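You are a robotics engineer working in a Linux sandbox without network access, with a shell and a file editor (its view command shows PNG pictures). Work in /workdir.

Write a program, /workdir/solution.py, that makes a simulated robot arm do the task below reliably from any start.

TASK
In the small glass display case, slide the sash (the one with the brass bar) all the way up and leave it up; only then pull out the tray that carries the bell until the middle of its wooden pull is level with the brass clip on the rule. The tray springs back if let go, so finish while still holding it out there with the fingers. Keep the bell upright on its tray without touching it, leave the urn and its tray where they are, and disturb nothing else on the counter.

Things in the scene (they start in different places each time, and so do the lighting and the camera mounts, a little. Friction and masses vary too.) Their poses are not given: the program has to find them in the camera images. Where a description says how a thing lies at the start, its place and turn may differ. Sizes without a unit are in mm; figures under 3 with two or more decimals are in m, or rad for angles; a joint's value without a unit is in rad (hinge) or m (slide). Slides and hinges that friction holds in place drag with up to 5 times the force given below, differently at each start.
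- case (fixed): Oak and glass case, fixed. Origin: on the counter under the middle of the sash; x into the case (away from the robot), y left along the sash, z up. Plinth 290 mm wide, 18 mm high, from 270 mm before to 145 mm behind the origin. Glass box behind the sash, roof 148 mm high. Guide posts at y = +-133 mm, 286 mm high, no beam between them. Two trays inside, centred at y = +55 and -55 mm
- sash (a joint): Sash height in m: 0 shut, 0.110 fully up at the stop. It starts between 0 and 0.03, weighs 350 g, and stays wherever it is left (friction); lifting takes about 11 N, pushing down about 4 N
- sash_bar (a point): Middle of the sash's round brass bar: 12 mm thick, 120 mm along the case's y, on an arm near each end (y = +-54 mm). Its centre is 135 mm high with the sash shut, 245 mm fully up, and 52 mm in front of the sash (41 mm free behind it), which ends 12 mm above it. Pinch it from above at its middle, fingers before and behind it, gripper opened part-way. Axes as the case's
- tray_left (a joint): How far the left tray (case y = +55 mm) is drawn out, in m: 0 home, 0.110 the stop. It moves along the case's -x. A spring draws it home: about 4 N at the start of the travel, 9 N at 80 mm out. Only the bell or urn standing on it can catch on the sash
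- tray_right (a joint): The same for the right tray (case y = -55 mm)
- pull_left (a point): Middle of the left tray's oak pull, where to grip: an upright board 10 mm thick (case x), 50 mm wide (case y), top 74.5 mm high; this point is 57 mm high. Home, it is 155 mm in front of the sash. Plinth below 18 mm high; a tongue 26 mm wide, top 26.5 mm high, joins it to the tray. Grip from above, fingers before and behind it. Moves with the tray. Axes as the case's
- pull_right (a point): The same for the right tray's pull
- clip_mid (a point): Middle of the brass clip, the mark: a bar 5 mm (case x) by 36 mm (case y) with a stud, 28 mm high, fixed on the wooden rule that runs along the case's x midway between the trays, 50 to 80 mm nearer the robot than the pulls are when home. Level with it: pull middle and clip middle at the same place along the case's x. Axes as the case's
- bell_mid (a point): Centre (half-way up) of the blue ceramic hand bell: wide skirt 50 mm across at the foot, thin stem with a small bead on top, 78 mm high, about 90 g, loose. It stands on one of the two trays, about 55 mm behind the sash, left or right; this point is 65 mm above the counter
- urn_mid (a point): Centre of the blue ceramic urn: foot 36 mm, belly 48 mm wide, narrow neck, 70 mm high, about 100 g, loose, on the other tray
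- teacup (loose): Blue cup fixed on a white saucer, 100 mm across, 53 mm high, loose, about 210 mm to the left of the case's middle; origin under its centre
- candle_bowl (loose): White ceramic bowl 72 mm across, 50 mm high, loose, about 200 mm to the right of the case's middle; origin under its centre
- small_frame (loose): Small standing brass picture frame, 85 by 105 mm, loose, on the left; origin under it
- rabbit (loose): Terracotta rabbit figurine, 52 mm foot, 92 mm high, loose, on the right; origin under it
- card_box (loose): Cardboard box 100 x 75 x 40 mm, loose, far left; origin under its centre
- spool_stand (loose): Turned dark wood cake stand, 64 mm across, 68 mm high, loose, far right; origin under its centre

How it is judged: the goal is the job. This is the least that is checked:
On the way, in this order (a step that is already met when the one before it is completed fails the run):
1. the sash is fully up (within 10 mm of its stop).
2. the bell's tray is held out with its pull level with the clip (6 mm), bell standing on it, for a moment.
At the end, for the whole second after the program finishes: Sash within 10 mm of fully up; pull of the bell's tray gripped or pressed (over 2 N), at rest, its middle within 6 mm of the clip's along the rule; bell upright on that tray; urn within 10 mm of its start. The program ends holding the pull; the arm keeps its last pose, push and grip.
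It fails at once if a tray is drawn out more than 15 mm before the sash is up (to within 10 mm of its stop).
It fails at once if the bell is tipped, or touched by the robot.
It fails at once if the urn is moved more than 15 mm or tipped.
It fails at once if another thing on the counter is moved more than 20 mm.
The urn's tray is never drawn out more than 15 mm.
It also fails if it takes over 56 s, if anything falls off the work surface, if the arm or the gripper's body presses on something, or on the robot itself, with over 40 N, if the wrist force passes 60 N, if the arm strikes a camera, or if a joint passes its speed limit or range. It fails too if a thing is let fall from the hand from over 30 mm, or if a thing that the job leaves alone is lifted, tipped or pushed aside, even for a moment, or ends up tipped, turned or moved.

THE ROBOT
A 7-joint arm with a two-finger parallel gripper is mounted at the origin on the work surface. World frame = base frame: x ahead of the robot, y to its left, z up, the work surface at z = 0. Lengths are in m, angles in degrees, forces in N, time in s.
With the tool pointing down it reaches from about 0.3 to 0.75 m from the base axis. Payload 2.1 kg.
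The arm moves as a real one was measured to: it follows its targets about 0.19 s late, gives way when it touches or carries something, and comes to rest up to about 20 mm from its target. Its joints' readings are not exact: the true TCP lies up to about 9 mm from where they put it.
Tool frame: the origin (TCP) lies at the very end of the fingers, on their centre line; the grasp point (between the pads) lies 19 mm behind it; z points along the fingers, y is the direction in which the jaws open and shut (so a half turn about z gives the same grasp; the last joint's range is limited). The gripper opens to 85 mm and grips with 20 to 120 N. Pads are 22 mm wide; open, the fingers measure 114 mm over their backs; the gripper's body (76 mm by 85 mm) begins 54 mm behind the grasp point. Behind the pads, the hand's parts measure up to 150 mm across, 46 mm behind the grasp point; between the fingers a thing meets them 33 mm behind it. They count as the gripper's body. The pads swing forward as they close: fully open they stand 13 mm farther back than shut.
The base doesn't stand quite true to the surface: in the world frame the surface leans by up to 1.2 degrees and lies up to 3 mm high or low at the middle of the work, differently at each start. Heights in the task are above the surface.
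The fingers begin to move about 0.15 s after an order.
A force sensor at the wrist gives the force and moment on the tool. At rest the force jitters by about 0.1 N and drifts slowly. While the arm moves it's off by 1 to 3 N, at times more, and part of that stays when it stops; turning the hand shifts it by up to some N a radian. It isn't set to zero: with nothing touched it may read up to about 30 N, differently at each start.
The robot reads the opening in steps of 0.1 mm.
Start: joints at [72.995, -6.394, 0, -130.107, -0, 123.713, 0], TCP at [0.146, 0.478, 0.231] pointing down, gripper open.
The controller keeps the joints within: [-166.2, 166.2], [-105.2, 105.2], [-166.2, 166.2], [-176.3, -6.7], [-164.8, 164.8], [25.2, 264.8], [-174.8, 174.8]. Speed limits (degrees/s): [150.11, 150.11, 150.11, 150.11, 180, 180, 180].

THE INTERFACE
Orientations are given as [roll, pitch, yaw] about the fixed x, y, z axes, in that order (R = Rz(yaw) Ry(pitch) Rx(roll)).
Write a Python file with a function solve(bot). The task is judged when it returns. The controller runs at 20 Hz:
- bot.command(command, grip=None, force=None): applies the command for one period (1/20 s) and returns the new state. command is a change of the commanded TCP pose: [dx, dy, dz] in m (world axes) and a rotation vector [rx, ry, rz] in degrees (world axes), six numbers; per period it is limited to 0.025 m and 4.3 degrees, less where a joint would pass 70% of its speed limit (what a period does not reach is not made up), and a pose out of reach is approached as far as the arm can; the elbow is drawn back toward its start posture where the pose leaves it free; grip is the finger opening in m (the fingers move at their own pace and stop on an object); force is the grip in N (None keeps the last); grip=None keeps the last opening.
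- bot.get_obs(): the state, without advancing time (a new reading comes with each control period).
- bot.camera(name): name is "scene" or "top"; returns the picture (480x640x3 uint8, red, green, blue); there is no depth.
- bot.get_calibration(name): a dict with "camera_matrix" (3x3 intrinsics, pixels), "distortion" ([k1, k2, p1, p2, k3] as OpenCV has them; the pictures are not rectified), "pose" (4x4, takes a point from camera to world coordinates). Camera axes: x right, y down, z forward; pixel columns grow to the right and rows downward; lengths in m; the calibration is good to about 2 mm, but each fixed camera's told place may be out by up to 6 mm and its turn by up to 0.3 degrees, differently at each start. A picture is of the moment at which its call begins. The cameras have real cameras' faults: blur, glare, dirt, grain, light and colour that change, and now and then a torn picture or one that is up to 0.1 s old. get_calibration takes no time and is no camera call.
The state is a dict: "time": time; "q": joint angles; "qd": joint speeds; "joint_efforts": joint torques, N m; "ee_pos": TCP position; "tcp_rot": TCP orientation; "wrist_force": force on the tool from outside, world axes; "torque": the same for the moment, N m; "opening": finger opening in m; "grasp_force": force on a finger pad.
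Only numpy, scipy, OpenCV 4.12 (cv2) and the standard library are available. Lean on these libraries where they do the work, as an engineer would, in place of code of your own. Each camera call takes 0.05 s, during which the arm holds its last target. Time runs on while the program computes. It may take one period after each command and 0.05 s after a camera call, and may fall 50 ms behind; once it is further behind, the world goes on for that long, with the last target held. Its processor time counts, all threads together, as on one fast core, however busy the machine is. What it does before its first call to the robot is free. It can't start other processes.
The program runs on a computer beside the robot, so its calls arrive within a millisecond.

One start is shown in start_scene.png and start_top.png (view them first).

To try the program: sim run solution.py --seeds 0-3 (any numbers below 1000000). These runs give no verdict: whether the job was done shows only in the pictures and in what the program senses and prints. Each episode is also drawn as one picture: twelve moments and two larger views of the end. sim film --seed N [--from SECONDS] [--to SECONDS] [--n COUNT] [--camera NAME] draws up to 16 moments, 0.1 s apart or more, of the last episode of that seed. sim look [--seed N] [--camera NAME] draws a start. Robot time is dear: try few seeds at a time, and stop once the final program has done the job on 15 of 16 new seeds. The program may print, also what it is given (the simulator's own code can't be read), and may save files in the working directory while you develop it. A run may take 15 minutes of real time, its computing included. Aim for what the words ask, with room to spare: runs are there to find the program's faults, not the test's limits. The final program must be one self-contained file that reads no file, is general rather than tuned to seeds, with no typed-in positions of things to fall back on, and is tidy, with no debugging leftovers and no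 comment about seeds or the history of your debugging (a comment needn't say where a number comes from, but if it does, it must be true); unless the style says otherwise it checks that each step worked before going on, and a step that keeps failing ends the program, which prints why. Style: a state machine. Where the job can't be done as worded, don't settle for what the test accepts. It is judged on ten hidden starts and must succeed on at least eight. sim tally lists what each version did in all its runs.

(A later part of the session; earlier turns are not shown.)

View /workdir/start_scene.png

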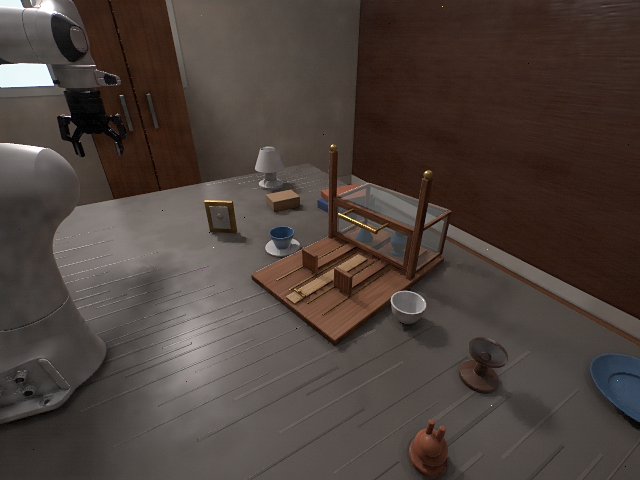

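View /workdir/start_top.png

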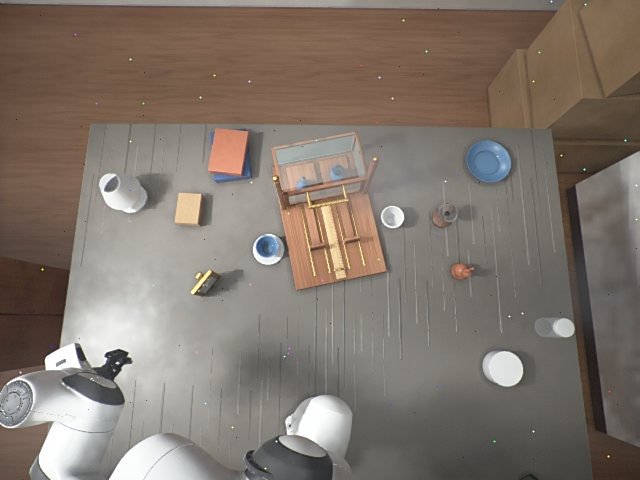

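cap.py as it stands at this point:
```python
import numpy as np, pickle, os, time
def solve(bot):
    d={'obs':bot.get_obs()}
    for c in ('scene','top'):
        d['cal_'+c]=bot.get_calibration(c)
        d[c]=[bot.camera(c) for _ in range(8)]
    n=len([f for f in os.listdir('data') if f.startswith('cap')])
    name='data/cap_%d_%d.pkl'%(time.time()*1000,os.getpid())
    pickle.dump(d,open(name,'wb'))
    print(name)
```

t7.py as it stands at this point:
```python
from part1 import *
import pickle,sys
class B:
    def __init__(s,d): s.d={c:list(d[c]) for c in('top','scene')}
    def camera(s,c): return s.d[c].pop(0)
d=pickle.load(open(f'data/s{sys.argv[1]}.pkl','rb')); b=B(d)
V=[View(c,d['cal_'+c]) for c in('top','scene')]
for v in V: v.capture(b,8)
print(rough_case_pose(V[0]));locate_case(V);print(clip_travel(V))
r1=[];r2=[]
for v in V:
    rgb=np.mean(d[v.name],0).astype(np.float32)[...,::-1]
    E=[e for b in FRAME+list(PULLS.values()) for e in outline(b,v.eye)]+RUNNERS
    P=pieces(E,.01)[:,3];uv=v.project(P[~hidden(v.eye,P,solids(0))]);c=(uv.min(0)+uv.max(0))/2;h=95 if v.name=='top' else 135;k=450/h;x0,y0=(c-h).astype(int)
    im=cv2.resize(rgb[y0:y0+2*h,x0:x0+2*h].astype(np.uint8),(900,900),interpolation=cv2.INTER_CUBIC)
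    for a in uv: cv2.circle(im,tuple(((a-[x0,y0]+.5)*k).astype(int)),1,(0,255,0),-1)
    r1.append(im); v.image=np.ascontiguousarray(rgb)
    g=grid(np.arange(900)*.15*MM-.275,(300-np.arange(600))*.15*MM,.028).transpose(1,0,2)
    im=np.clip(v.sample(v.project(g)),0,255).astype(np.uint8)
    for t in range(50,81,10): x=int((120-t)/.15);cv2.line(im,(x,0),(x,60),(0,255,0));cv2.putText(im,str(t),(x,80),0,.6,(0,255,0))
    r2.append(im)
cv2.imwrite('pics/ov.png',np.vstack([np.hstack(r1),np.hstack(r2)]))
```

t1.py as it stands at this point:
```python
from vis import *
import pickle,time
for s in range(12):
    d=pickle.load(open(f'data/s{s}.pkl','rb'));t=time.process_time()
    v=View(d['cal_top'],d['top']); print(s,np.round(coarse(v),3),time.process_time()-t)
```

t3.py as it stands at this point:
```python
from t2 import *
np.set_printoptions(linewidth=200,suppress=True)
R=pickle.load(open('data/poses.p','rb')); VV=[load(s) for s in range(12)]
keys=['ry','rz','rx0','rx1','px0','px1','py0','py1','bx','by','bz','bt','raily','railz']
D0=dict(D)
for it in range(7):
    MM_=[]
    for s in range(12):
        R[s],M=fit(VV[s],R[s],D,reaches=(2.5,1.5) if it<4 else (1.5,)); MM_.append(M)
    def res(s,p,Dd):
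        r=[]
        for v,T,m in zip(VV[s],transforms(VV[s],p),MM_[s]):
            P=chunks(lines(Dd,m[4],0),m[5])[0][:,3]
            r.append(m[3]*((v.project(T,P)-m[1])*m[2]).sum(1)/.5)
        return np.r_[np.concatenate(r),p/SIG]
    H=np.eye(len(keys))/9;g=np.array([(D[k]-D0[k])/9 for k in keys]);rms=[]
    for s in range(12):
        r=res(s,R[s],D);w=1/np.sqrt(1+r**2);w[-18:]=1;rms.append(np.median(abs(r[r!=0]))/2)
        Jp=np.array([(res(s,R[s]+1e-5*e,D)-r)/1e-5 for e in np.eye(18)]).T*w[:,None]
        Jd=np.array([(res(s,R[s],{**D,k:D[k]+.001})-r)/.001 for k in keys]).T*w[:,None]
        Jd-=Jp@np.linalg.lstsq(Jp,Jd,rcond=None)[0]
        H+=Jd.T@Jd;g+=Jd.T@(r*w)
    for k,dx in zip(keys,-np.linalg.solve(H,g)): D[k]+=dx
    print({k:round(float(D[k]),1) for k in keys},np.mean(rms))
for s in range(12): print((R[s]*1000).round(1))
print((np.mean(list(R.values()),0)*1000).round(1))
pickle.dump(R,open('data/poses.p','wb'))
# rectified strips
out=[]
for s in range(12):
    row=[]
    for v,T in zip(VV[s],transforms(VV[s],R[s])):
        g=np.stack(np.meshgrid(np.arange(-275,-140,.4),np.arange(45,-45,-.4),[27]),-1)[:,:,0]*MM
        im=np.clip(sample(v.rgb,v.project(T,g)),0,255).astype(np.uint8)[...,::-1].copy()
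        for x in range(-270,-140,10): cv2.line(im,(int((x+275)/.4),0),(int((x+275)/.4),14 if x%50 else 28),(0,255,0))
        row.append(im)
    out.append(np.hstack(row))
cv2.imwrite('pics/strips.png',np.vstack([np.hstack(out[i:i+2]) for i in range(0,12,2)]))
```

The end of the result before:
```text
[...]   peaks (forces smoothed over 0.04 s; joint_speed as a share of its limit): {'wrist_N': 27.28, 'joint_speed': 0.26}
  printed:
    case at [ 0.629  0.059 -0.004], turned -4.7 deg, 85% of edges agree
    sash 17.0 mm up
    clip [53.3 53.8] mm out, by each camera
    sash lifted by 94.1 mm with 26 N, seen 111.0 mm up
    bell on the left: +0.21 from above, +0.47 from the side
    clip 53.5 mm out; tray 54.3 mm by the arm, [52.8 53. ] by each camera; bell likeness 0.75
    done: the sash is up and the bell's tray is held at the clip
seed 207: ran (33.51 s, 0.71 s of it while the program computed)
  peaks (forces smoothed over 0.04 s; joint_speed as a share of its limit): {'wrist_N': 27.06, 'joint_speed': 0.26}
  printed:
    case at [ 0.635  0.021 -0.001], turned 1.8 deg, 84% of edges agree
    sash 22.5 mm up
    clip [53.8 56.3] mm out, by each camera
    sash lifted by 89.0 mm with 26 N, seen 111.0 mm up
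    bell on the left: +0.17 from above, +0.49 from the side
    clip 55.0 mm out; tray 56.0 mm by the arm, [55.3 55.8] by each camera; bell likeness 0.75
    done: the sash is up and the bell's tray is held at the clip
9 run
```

```bash
cd /workdir; sim run solution.py --seeds 208-215 | grep -v drawn; sim tally; python3 - <<'E'
import cv2,glob,numpy as np
T=[]
for s in range(200,216):
    im=cv2.imread(sorted(glob.glob(f'pics/film_*_{s}.png'))[-1])[675:,600:][90:350,190:450]
    im=cv2.resize(im,None,fx=1.9,fy=1.9,interpolation=cv2.INTER_CUBIC); cv2.putText(im,str(s),(5,25),0,.8,(0,255,255),2); T.append(im)
cv2.imwrite('pics/ends.png',np.vstack([np.hstack(T[i:i+4]) for i in range(0,16,4)]))
E
```

View /workdir/pics/ends.png

```bash
cd /workdir; sed -n 1,215p solution.py; wc -l solution.py; awk 'length>120' solution.py
```

```text
seed 208: ran (33.27 s, 0.72 s of it while the program computed)
  peaks (forces smoothed over 0.04 s; joint_speed as a share of its limit): {'wrist_N': 26.46, 'joint_speed': 0.3}
  printed:
    case at [ 0.702 -0.012 -0.001], turned 1.0 deg, 78% of edges agree
    sash 6.0 mm up
    clip [52.8 53.8] mm out, by each camera
    sash lifted by 104.9 mm with 25 N, seen 111.0 mm up
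    bell on the left: -0.21 from above, -0.58 from the side
    clip 53.3 mm out; tray 54.3 mm by the arm, [53.3 54.3] by each camera; bell likeness 0.85
    done: the sash is up and the bell's tray is held at the clip
seed 209: ran (35.68 s, 0.78 s of it while the program computed)
  peaks (forces smoothed over 0.04 s; joint_speed as a share of its limit): {'wrist_N': 26.84, 'joint_speed': 0.31}
  printed:
    case at [ 0.667  0.009 -0.002], turned -12.6 deg, 79% of edges agree
    sash 4.0 mm up
    clip [82.8 78.8] mm out, by each camera
    sash lifted by 107.9 mm with 26 N, seen 112.5 mm up
    bell on the left: -0.18 from above, -0.68 from the side
    clip 82.8 mm out; tray 83.5 mm by the arm, [82.3 81.8] by each camera; bell likeness 0.98
    done: the sash is up and the bell's tray is held at the clip
seed 210: ran (31.54 s, 0.69 s of it while the program computed)
  peaks (forces smoothed over 0.04 s; joint_speed as a share of its limit): {'wrist_N': 26.24, 'joint_speed': 0.28}
  printed:
    case at [ 0.685 -0.013 -0.002], turned 2.9 deg, 77% of edges agree
    sash 12.0 mm up
    clip [79.5 82.8] mm out, by each camera
    sash lifted by 99.5 mm with 25 N, seen 111.5 mm up
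    bell on the left: -0.19 from above, -0.54 from the side
    clip 81.1 mm out; tray 81.8 mm by the arm, [79.9 81.4] by each camera; bell likeness 0.98
    done: the sash is up and the bell's tray is held at the clip
seed 211: ran (33.35 s, 0.7 s of it while the program computed)
  peaks (forces smoothed over 0.04 s; joint_speed as a share of its limit): {'wrist_N': 26.31, 'joint_speed': 0.3}
  printed:
    case at [ 0.647 -0.127 -0.006], turned 3.6 deg, 84% of edges agree
    sash 29.5 mm up
    clip [71. 73.] mm out, by each camera
    sash lifted by 82.1 mm with 25 N, seen 112.0 mm up
    bell on the left: +0.23 from above, +0.67 from the side
    clip 72.0 mm out; tray 72.7 mm by the arm, [71.3 72.3] by each camera; bell likeness 0.93
    done: the sash is up and the bell's tray is held at the clip
seed 212: ran (30.92 s, 0.78 s of it while the program computed)
  peaks (forces smoothed over 0.04 s; joint_speed as a share of its limit): {'wrist_N': 25.14, 'joint_speed': 0.24}
  printed:
    case at [ 0.657 -0.128  0.001], turned 7.0 deg, 81% of edges agree
    sash 25.5 mm up
    clip [75.8 78.3] mm out, by each camera
    sash lifted by 87.5 mm with 24 N, seen 112.5 mm up
    bell on the left: -0.12 from above, -0.63 from the side
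    clip 77.0 mm out; tray 77.6 mm by the arm, [75.8 76. ] by each camera; bell likeness 0.96
    done: the sash is up and the bell's tray is held at the clip
seed 213: ran (33.88 s, 0.73 s of it while the program computed)
  peaks (forces smoothed over 0.04 s; joint_speed as a share of its limit): {'wrist_N': 26.44, 'joint_speed': 0.3}
  printed:
    case at [ 0.692 -0.032 -0.002], turned -2.7 deg, 79% of edges agree
    sash 9.0 mm up
    clip [70.  71.3] mm out, by each camera
    sash lifted by 102.2 mm with 25 N, seen 111.5 mm up
    bell on the left: +0.16 from above, +0.55 from the side
    clip 70.6 mm out; tray 71.4 mm by the arm, [69.9 70.1] by each camera; bell likeness 0.96
    done: the sash is up and the bell's tray is held at the clip
seed 214: ran (34.46 s, 0.71 s of it while the program computed)
  peaks (forces smoothed over 0.04 s; joint_speed as a share of its limit): {'wrist_N': 26.68, 'joint_speed': 0.28}
  printed:
    case at [ 0.649 -0.003 -0.001], turned 10.1 deg, 80% of edges agree
    sash 9.5 mm up
    clip [65.8 68. ] mm out, by each camera
    sash lifted by 101.4 mm with 25 N, seen 110.5 mm up
    bell on the left: +0.27 from above, +0.58 from the side
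    clip 66.9 mm out; tray 67.7 mm by the arm, [66.9 67.6] by each camera; bell likeness 0.89
    done: the sash is up and the bell's tray is held at the clip
seed 215: ran (33.95 s, 0.65 s of it while the program computed)
  peaks (forces smoothed over 0.04 s; joint_speed as a share of its limit): {'wrist_N': 25.68, 'joint_speed': 0.32}
  printed:
    case at [ 0.717  0.005 -0.005], turned 8.7 deg, 73% of edges agree
    sash 2.5 mm up
    clip [67.  68.3] mm out, by each camera
    sash lifted by 110.9 mm with 24 N, seen 112.5 mm up
    bell on the left: -0.33 from above, -0.63 from the side
    clip 67.6 mm out; tray 68.4 mm by the arm, [67.4 67.6] by each camera; bell likeness 0.95
    done: the sash is up and the bell's tray is held at the clip
8 run
version 1, cap.py: 4 runs, on seeds 0-3; peak wrist force 0 N, highest fall 0 mm, largest shift of a thing to be left alone 0 mm
version 2, cap.py: 9 runs, on seeds 4-11,103; peak wrist force 0 N, highest fall 0 mm, largest shift of a thing to be left alone 0 mm
version 3, try.py: 2 runs, on seeds 0-1; peak wrist force 23 N, highest fall 0 mm, largest shift of a thing to be left alone 0 mm
version 4, try.py: 4 runs, on seeds 2,6,9,11; peak wrist force 28 N, highest fall 0 mm, largest shift of a thing to be left alone 0 mm
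version 5, tryA.py: 1 runs, on seeds 9; peak wrist force 20 N, highest fall 0 mm, largest shift of a thing to be left alone 0 mm
version 6, tryB.py: 1 runs, on seeds 11; peak wrist force 28 N, highest fall 0 mm, largest shift of a thing to be left alone 0 mm
version 7, tryA.py: 1 runs, on seeds 9; peak wrist force 26 N, highest fall 0 mm, largest shift of a thing to be left alone 0 mm
version 8, solution.py: 8 runs, on seeds 100-107; peak wrist force 27 N, highest fall 0 mm, largest shift of a thing to be left alone 0 mm
version 9, solution.py as it stands: 17 runs, on seeds 103,200-215; peak wrist force 27 N, highest fall 0 mm, largest shift of a thing to be left alone 0 mm
```

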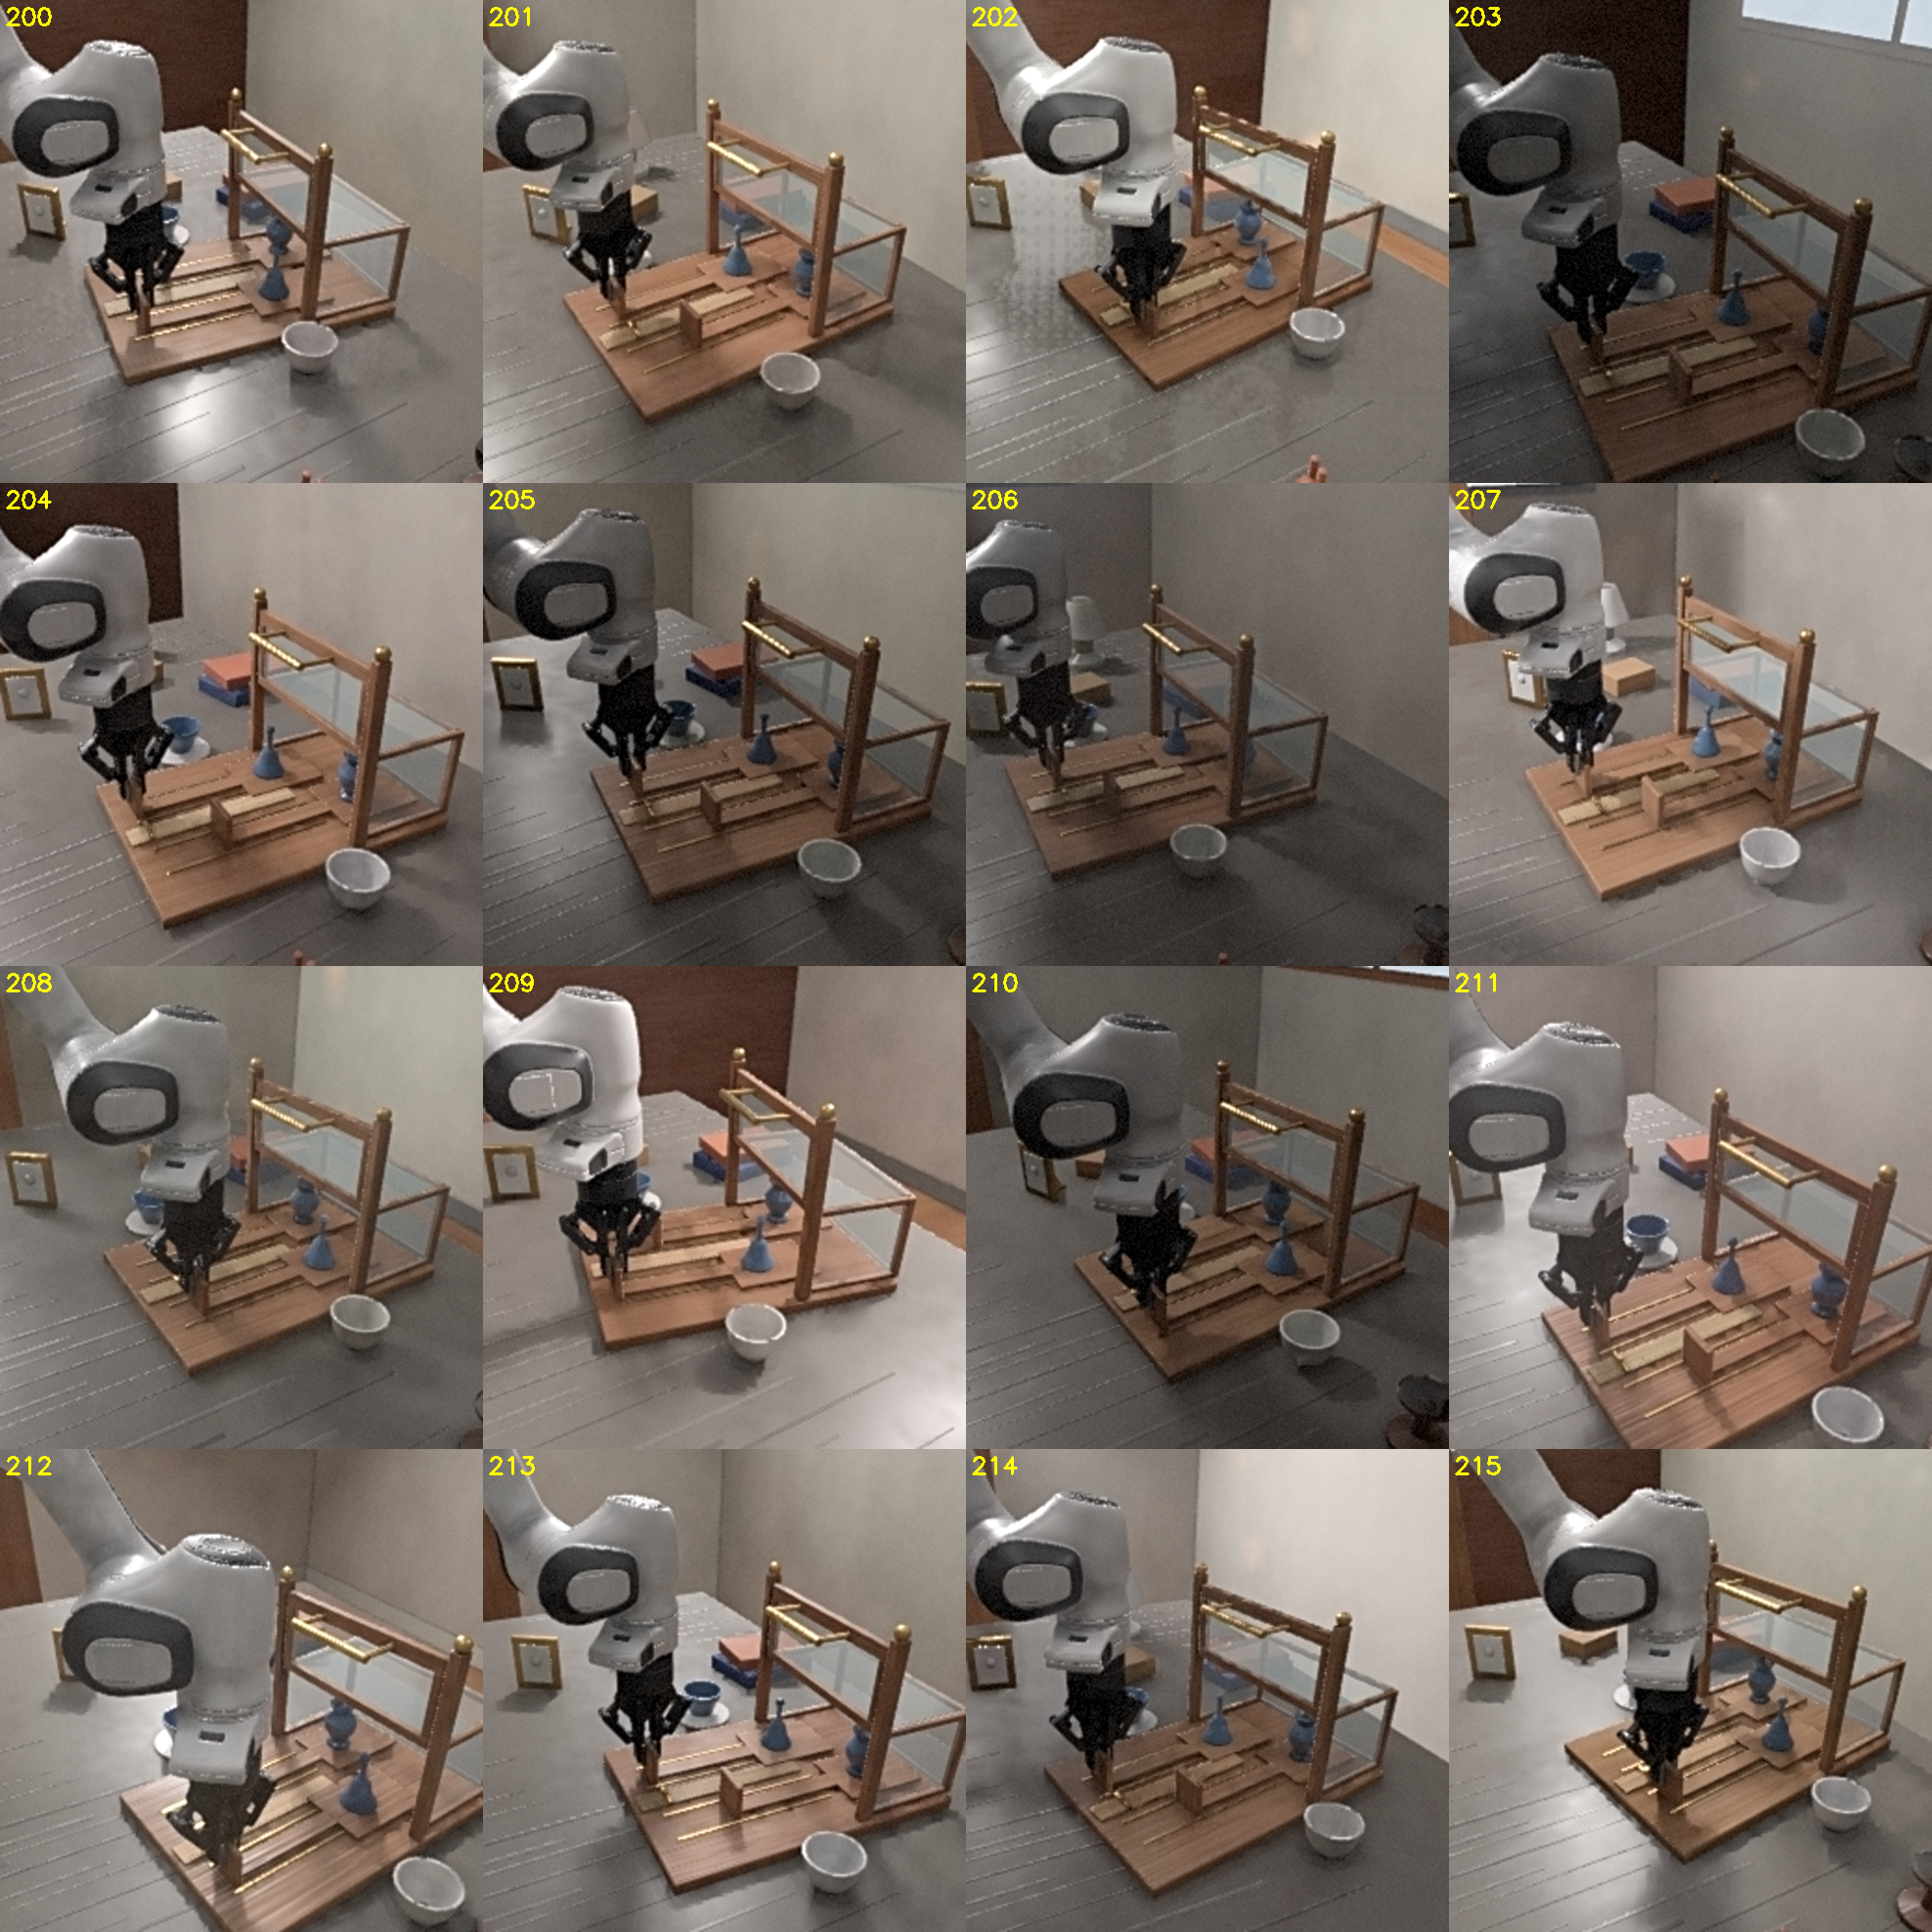

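```text
"""Raise the display case's sash, then hold the bell's tray out level with the clip.

Both cameras are fitted to an edge model of the case; the sash, the clip, the bell
and the tray are then measured in the case's own frame.  A state machine (Job) does
the work and checks each step by touch and by sight.  Units: m, rad, N, s.
"""
import itertools

import cv2
import numpy as np
from scipy.ndimage import maximum_filter1d
from scipy.optimize import least_squares
from scipy.spatial.transform import Rotation

cv2.setNumThreads(1)
MM = 1e-3
X, Y, Z = np.eye(3)


class StepFailed(Exception):
    """A step's check did not pass."""


# ---------------------------------------------------------------- the case, in its own frame

def box(x0, x1, y0, y1, z0, z1):
    """Lowest and highest corner of a box given in mm."""
    return np.sort(np.array([[x0, y0, z0], [x1, y1, z1]], float), axis=0) * MM


SIDES = (1, -1)                        # left, right
SASH_TRAVEL = 0.110
BAR = np.array([-52, 0, 135]) * MM     # with the sash shut
PULL_X, PULL_TOP = -0.155, 0.0745
TRAY_Y, TRAY_TOP = 0.055, 0.0265
TRAY_FRONT, ORNAMENT_X = 0.006, 0.055  # with the tray home
CLIP_TRAVEL = (0.050, 0.080)

FRAME = [box(-270, 145, -145, 145, 0, 18),            # plinth
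         box(-262.5, -19, -15, 15, 18, 25),           # rule
         box(144, 152, -134, 134, 138, 146)]          # back rail of the roof
for k in SIDES:
    FRAME += [box(-7.5, 10, k * 127.5, k * 140.5, 18, 270),    # guide post
              box(10, 152, k * 126, k * 134, 138, 146),        # side rail of the roof
              box(144, 152, k * 126, k * 134, 18, 146)]        # back corner
RUNNERS = [box(-240, -40, y, y, 19, 19) for y in (79, 31, -31, -79)]
PULLS = {k: box(-160, -150, k * 30, k * 80, 24, 74.5) for k in SIDES}
SASH_RAILS = [box(-5, 5, -125, 125, 128, 148), box(-5, 5, -125, 125, 31, 43)]
SASH_BAR_AXIS = box(-52, -52, -60, 60, 135, 135)
SASH_PARTS = SASH_RAILS + [box(-58, -46, -60, 60, 129, 141)]
for k in SIDES:
    SASH_PARTS += [box(-5, 5, k * 111, k * 125, 30, 147), box(-52, 0, k * 50, k * 58, 131, 139)]

# Outlines as (height above the tray, radius).
BELL = np.array([(0, 25), (8, 22), (20, 16), (32, 12), (40, 8), (44, 4), (66, 3.5), (72, 6), (78, 3)]) * MM
URN = np.array([(0, 18), (5, 16), (9, 10), (20, 21), (32, 24), (45, 20), (55, 12), (62, 13), (70, 18)]) * MM


def solids(sash):
    """Every opaque box, with the sash at the given height."""
    return FRAME + list(PULLS.values()) + [b + sash * Z for b in SASH_PARTS]


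def outline(b, eye):
    """The edges of a box that bound it as seen from eye."""
    facing = np.array([eye < b[0], eye > b[1]])
    edges = []
    for (u, v), i, j in itertools.product(((0, 1), (1, 2), (2, 0)), (0, 1), (0, 1)):
        if facing[i, u] != facing[j, v]:
            edge = b.copy()
            edge[:, u], edge[:, v] = b[i, u], b[j, v]
            edges.append(edge)
    return edges


def pieces(edges, length=0.022, samples=7):
    """Cut edges into short pieces: an array (piece, sample, xyz)."""
    out = []
    for a, b in edges:
        n = int(np.linalg.norm(b - a) / length)
        t = (np.arange(n * samples) + 0.5).reshape(n, samples, 1) / max(n * samples, 1)
        out.append(a + t * (b - a))
    return np.concatenate(out)


def hidden(eye, points, boxes):
    """Which points have a box between themselves and eye."""
    boxes, points = np.array(boxes), points[..., None, :]
    ray = eye - points + 1e-12
    t0, t1 = (boxes[:, 0] + 2e-4 - points) / ray, (boxes[:, 1] - 2e-4 - points) / ray
    enter, leave = np.minimum(t0, t1).max(-1), np.maximum(t0, t1).min(-1)
    return ((leave > enter) & (leave > 0)).any(-1)


def rigid(p):
    """4x4 pose from a shift and a rotation vector."""
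    pose = np.eye(4)
    pose[:3, :3], pose[:3, 3] = Rotation.from_rotvec(p[3:]).as_matrix(), p[:3]
    return pose


def grid(xs, ys, z):
    """Points of a level plane: an array (x, y, xyz)."""
    return np.stack(np.meshgrid(xs, ys, [z], indexing="ij"), -1)[:, :, 0]


# ---------------------------------------------------------------- seeing

class View:
    """One fixed camera, its latest picture, and its pose relative to the case."""

    def __init__(self, name, calibration):
        self.name = name
        self.matrix, self.distortion = calibration["camera_matrix"], calibration["distortion"]
        self.told_pose = calibration["pose"]
        self.place(np.eye(4))

    def place(self, case_pose, correction=np.zeros(6)):
        in_case = np.linalg.inv(case_pose) @ self.told_pose @ rigid(correction)
        self.eye, self.axes = in_case[:3, 3], in_case[:3, :3]

    def capture(self, bot, count):
        """Average some frames into log brightness, warmth and greenness."""
        rgb = sum(bot.camera(self.name).astype(np.float32) for _ in range(count)) / count
        mix = np.array([[1 / 3, 1 / 3, 1 / 3], [1.5, 0, -1.5], [-0.75, 1.5, -0.75]])
        self.image = cv2.transform(cv2.log(rgb + 12), mix)

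    def project(self, points):
        local = (points.reshape(-1, 3) - self.eye) @ self.axes
        pixels, _ = cv2.projectPoints(local, np.zeros(3), np.zeros(3), self.matrix, self.distortion)
        return pixels.reshape(points.shape[:-1] + (2,))

    def sample(self, pixels):
        flat = pixels.reshape(-1, pixels.shape[-2], 2).astype(np.float32)
        values = cv2.remap(self.image, flat, None, cv2.INTER_CUBIC, borderMode=cv2.BORDER_REPLICATE)
        return values.reshape(pixels.shape[:-1] + (3,))

    def strength(self, bits, offsets, brass=False):
        """How strongly a colour step (or a thin brass line) runs along each piece, at
        each sideways offset in pixels.  Also the pieces' middles and normals."""
        pixels = self.project(bits)
        along = pixels[:, -1] - pixels[:, 0]
        length = np.linalg.norm(along, axis=1, keepdims=True)
        normal = along[:, ::-1] * [1, -1] / length

        def colour(shift):
            return self.sample(pixels[:, None] + (offsets + shift)[:, None, None] * normal[:, None, None]).mean(2)

        if brass:
            score = 0.7 * (colour(0) - (colour(1.5) + colour(-1.5)) / 2).sum(-1)
        else:
            score = np.linalg.norm(colour(0.75) - colour(-0.75), axis=-1)
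        return score * (length > 2.5), pixels.mean(1), normal

    def edge_scores(self, offsets):
        """The case's fixed, visible edges in pieces: their middles in the case and in the
        picture, their normals, and their strength at each sideways offset."""
        steps = [e for b in FRAME + list(PULLS.values()) for e in outline(b, self.eye)]
        parts = []
        for edges, brass in ((steps, False), (RUNNERS, True)):
            bits = pieces(edges)
            bits = bits[~hidden(self.eye, bits, solids(0.015)).any(1)]
            score, middle, normal = self.strength(bits, offsets, brass)
            parts.append((bits.mean(1), middle, normal, score))
        return [np.concatenate(part) for part in zip(*parts)]

    def best_shift(self, reach):
        """The shift in pixels that lays the whole model best on the picture's edges."""
        step = 0.5
        offsets = np.arange(-1.5 * reach, 1.5 * reach + step, step)
        _, _, normal, score = self.edge_scores(offsets)
        shifts = np.array(list(itertools.product(np.arange(-reach, reach + step, step), repeat=2)))
        index = np.rint((normal @ shifts.T - offsets[0]) / step).astype(int)
        return shifts[np.take_along_axis(np.tanh(score / 0.5), index, 1).sum(0).argmax()]

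    def match(self, reach, search=0):
        """Pair model edges with picture edges within reach pixels, after a search for the
        best overall shift.  Gives model points, pixels, normals and weights."""
        shift = self.best_shift(search) if search else np.zeros(2)
        extent = reach + np.linalg.norm(shift)
        offsets = np.arange(-extent, extent + 0.01, 0.25 if search else 0.125)
        points, middle, normal, score = self.edge_scores(offsets)
        away = (offsets - (normal @ shift)[:, None]) / reach
        peaks = score * (score == maximum_filter1d(score, 3)) * (abs(away) < 0.99)
        best = (peaks * np.exp(-0.5 * away ** 2)).argmax(1)
        height = peaks[np.arange(len(best)), best]
        return points, middle + offsets[best, None] * normal, normal, np.minimum(height / 0.25, 1) * (height > 0.05)


def rough_case_pose(top):
    """x, y, yaw of the case, from its oak plinth against the counter as seen from above."""
    cell, half, lead = 0.005, 44, 0.16
    xs, ys = np.arange(0.15, 0.95, cell), np.arange(-0.55, 0.55, cell)
    top.place(np.eye(4))
    warmth = cv2.GaussianBlur(top.sample(top.project(grid(xs, ys, 0.018)))[..., 1], (0, 0), 0.7)
    span = np.arange(-half, half + 1) * cell
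    dx, dy = np.meshgrid(span, span, indexing="ij")
    found = []
    for yaw in np.radians(np.arange(-45, 46, 2)):
        c, s = np.cos(yaw), np.sin(yaw)
        x, y = c * dx + s * dy - lead, c * dy - s * dx
        plinth = (x > -0.27) & (abs(y) < 0.145)
        window = (x > -0.30) & (x < -0.02) & (abs(y) < 0.175)
        score = cv2.matchTemplate(warmth, np.float32(plinth), cv2.TM_CCOEFF_NORMED, mask=np.float32(window))
        score[~np.isfinite(score)] = 0
        i, j = np.unravel_index(score.argmax(), score.shape)
        found.append((score[i, j], xs[i + half] + lead * c, ys[j + half] + lead * s, yaw))
    return max(found)[1:]


def locate_case(views):
    """Fit the case's pose and each camera's small mounting error to the case's edges."""
    x, y, yaw = rough_case_pose(views[0])
    p = np.r_[x, y, 0, 0, 0, yaw, np.zeros(6 * len(views))]
    spread = np.r_[1, 1, 0.003, 0.012, 0.012, 1, np.tile([0.003] * 3 + [0.0025] * 3, len(views))]
605 solution.py
```

```bash
cd /workdir; sim run cap.py --seeds 209 | grep data; mv data/cap_* data/s209.pkl; python3 t7.py 209; python3 -c "
import cv2;cv2.imwrite('pics/ov.png',cv2.imread('pics/ov.png')[900:])"
```

View /workdir/pics/ov.png

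```text
    data/cap_1799220467671_27843.pkl
(np.float64(0.6608992103656379), np.float64(-0.0009921686950179268), np.float64(-0.22689280275926285))
case at [ 0.667  0.009 -0.001], turned -12.6 deg, 78% of edges agree
clip [82.8 78.8] mm out, by each camera
0.08275000000000005
```

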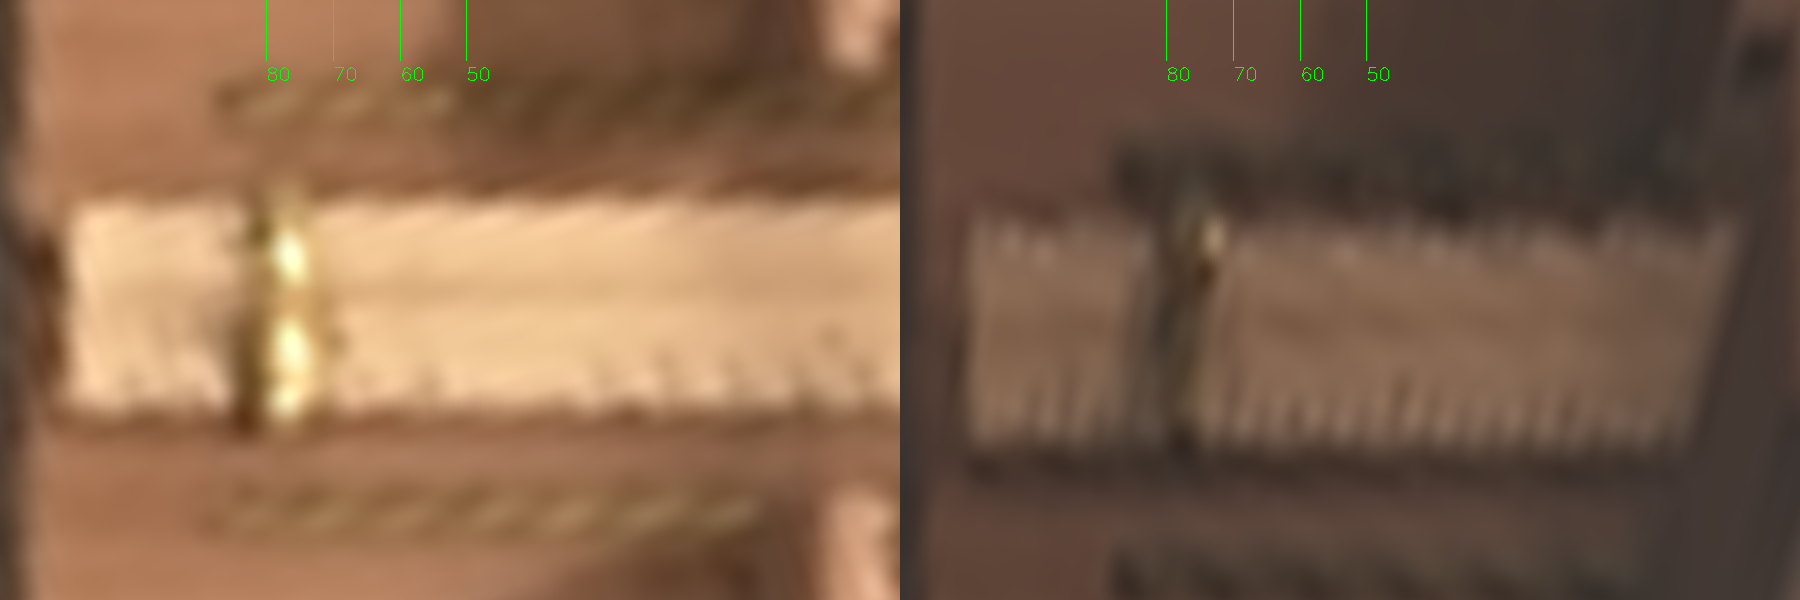

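```bash
cd /workdir; sim run cap.py --seeds 200-208,210-215 | grep -E "^seed|data/" | grep -v drawn | paste - - | awk '{gsub(":","",$2); print "mv",$NF,"data/s"$2".pkl"}' | sh; ls data | grep ^s | tr '\n' ' '
cat > t9.py <<'E'
from part1 import *
import pickle,glob,io,contextlib
from multiprocessing import Pool
class B:
    def __init__(s,d): s.d={c:list(d[c]) for c in('top','scene')}
    def camera(s,c): return s.d[c].pop(0)
def one(s):
    d=pickle.load(open(f'data/s{s}.pkl','rb')); b=B(d)
    V=[View(c,d['cal_'+c]) for c in('top','scene')]
    for v in V: v.capture(b,8)
    with contextlib.redirect_stdout(io.StringIO()): locate_case(V)
    for v in V: v.rgb=np.mean(d[v.name],0).astype(np.float32)
    return V
if __name__=='__main__':
    S=sorted(int(f[6:-4]) for f in glob.glob('data/s*.pkl'))
    pickle.dump(dict(zip(S,Pool(4).map(one,S))),open('data/views.p','wb'))
E
OMP_NUM_THREADS=1 python3 t9.py
cat > t10.py <<'E'
from part1 import *
import pickle
VV=pickle.load(open('data/views.p','rb'));T=[]
for s,V in VV.items():
    row=[]
    for v in V:
        tr=.095-np.arange(200)*.3*MM
        g=grid(PULL_X-tr,(75-np.arange(150))*.3*MM,.028).transpose(1,0,2);uv=v.project(g)
        im=np.clip(cv2.remap(v.rgb,uv.astype(np.float32),None,cv2.INTER_CUBIC),0,255);im=(im*min(2,190/im.mean()/1.2)).clip(0,255).astype(np.uint8)[...,::-1].copy()
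        f=v.sample(uv)[38:113].mean(0);f=f-np.median(f,0);pl=np.zeros((90,200,3),np.uint8)
        for c,col,k in zip(range(3),((255,255,255),(0,0,255),(0,255,0)),(80,100,250)): cv2.polylines(pl,[np.c_[np.arange(200),55-f[:,c]*k].astype(np.int32)],False,col)
        im=np.vstack([im,pl])
        for t in range(50,81,10): x=int((95-t)/.3);cv2.line(im,(x,0),(x,10),(255,255,0));cv2.line(im,(x,228),(x,240),(255,255,0))
        cv2.putText(im,str(s),(2,168),0,.5,(0,255,255));row.append(im)
    T.append(np.hstack(row))
T+=[T[0]*0]*(-len(T)%5)
cv2.imwrite('pics/strips.png',np.vstack([np.hstack(T[i:i+5]) for i in range(0,len(T),5)]))
E
python3 t10.py
```

View /workdir/pics/strips.png

```text
s0.pkl s1.pkl s10.pkl s103.pkl s11.pkl s2.pkl s200.pkl s201.pkl s202.pkl s203.pkl s204.pkl s205.pkl s206.pkl s207.pkl s208.pkl s209.pkl s210.pkl s211.pkl s212.pkl s213.pkl s214.pkl s215.pkl s3.pkl s4.pkl s5.pkl s6.pkl s7.pkl s8.pkl s9.pkl
```

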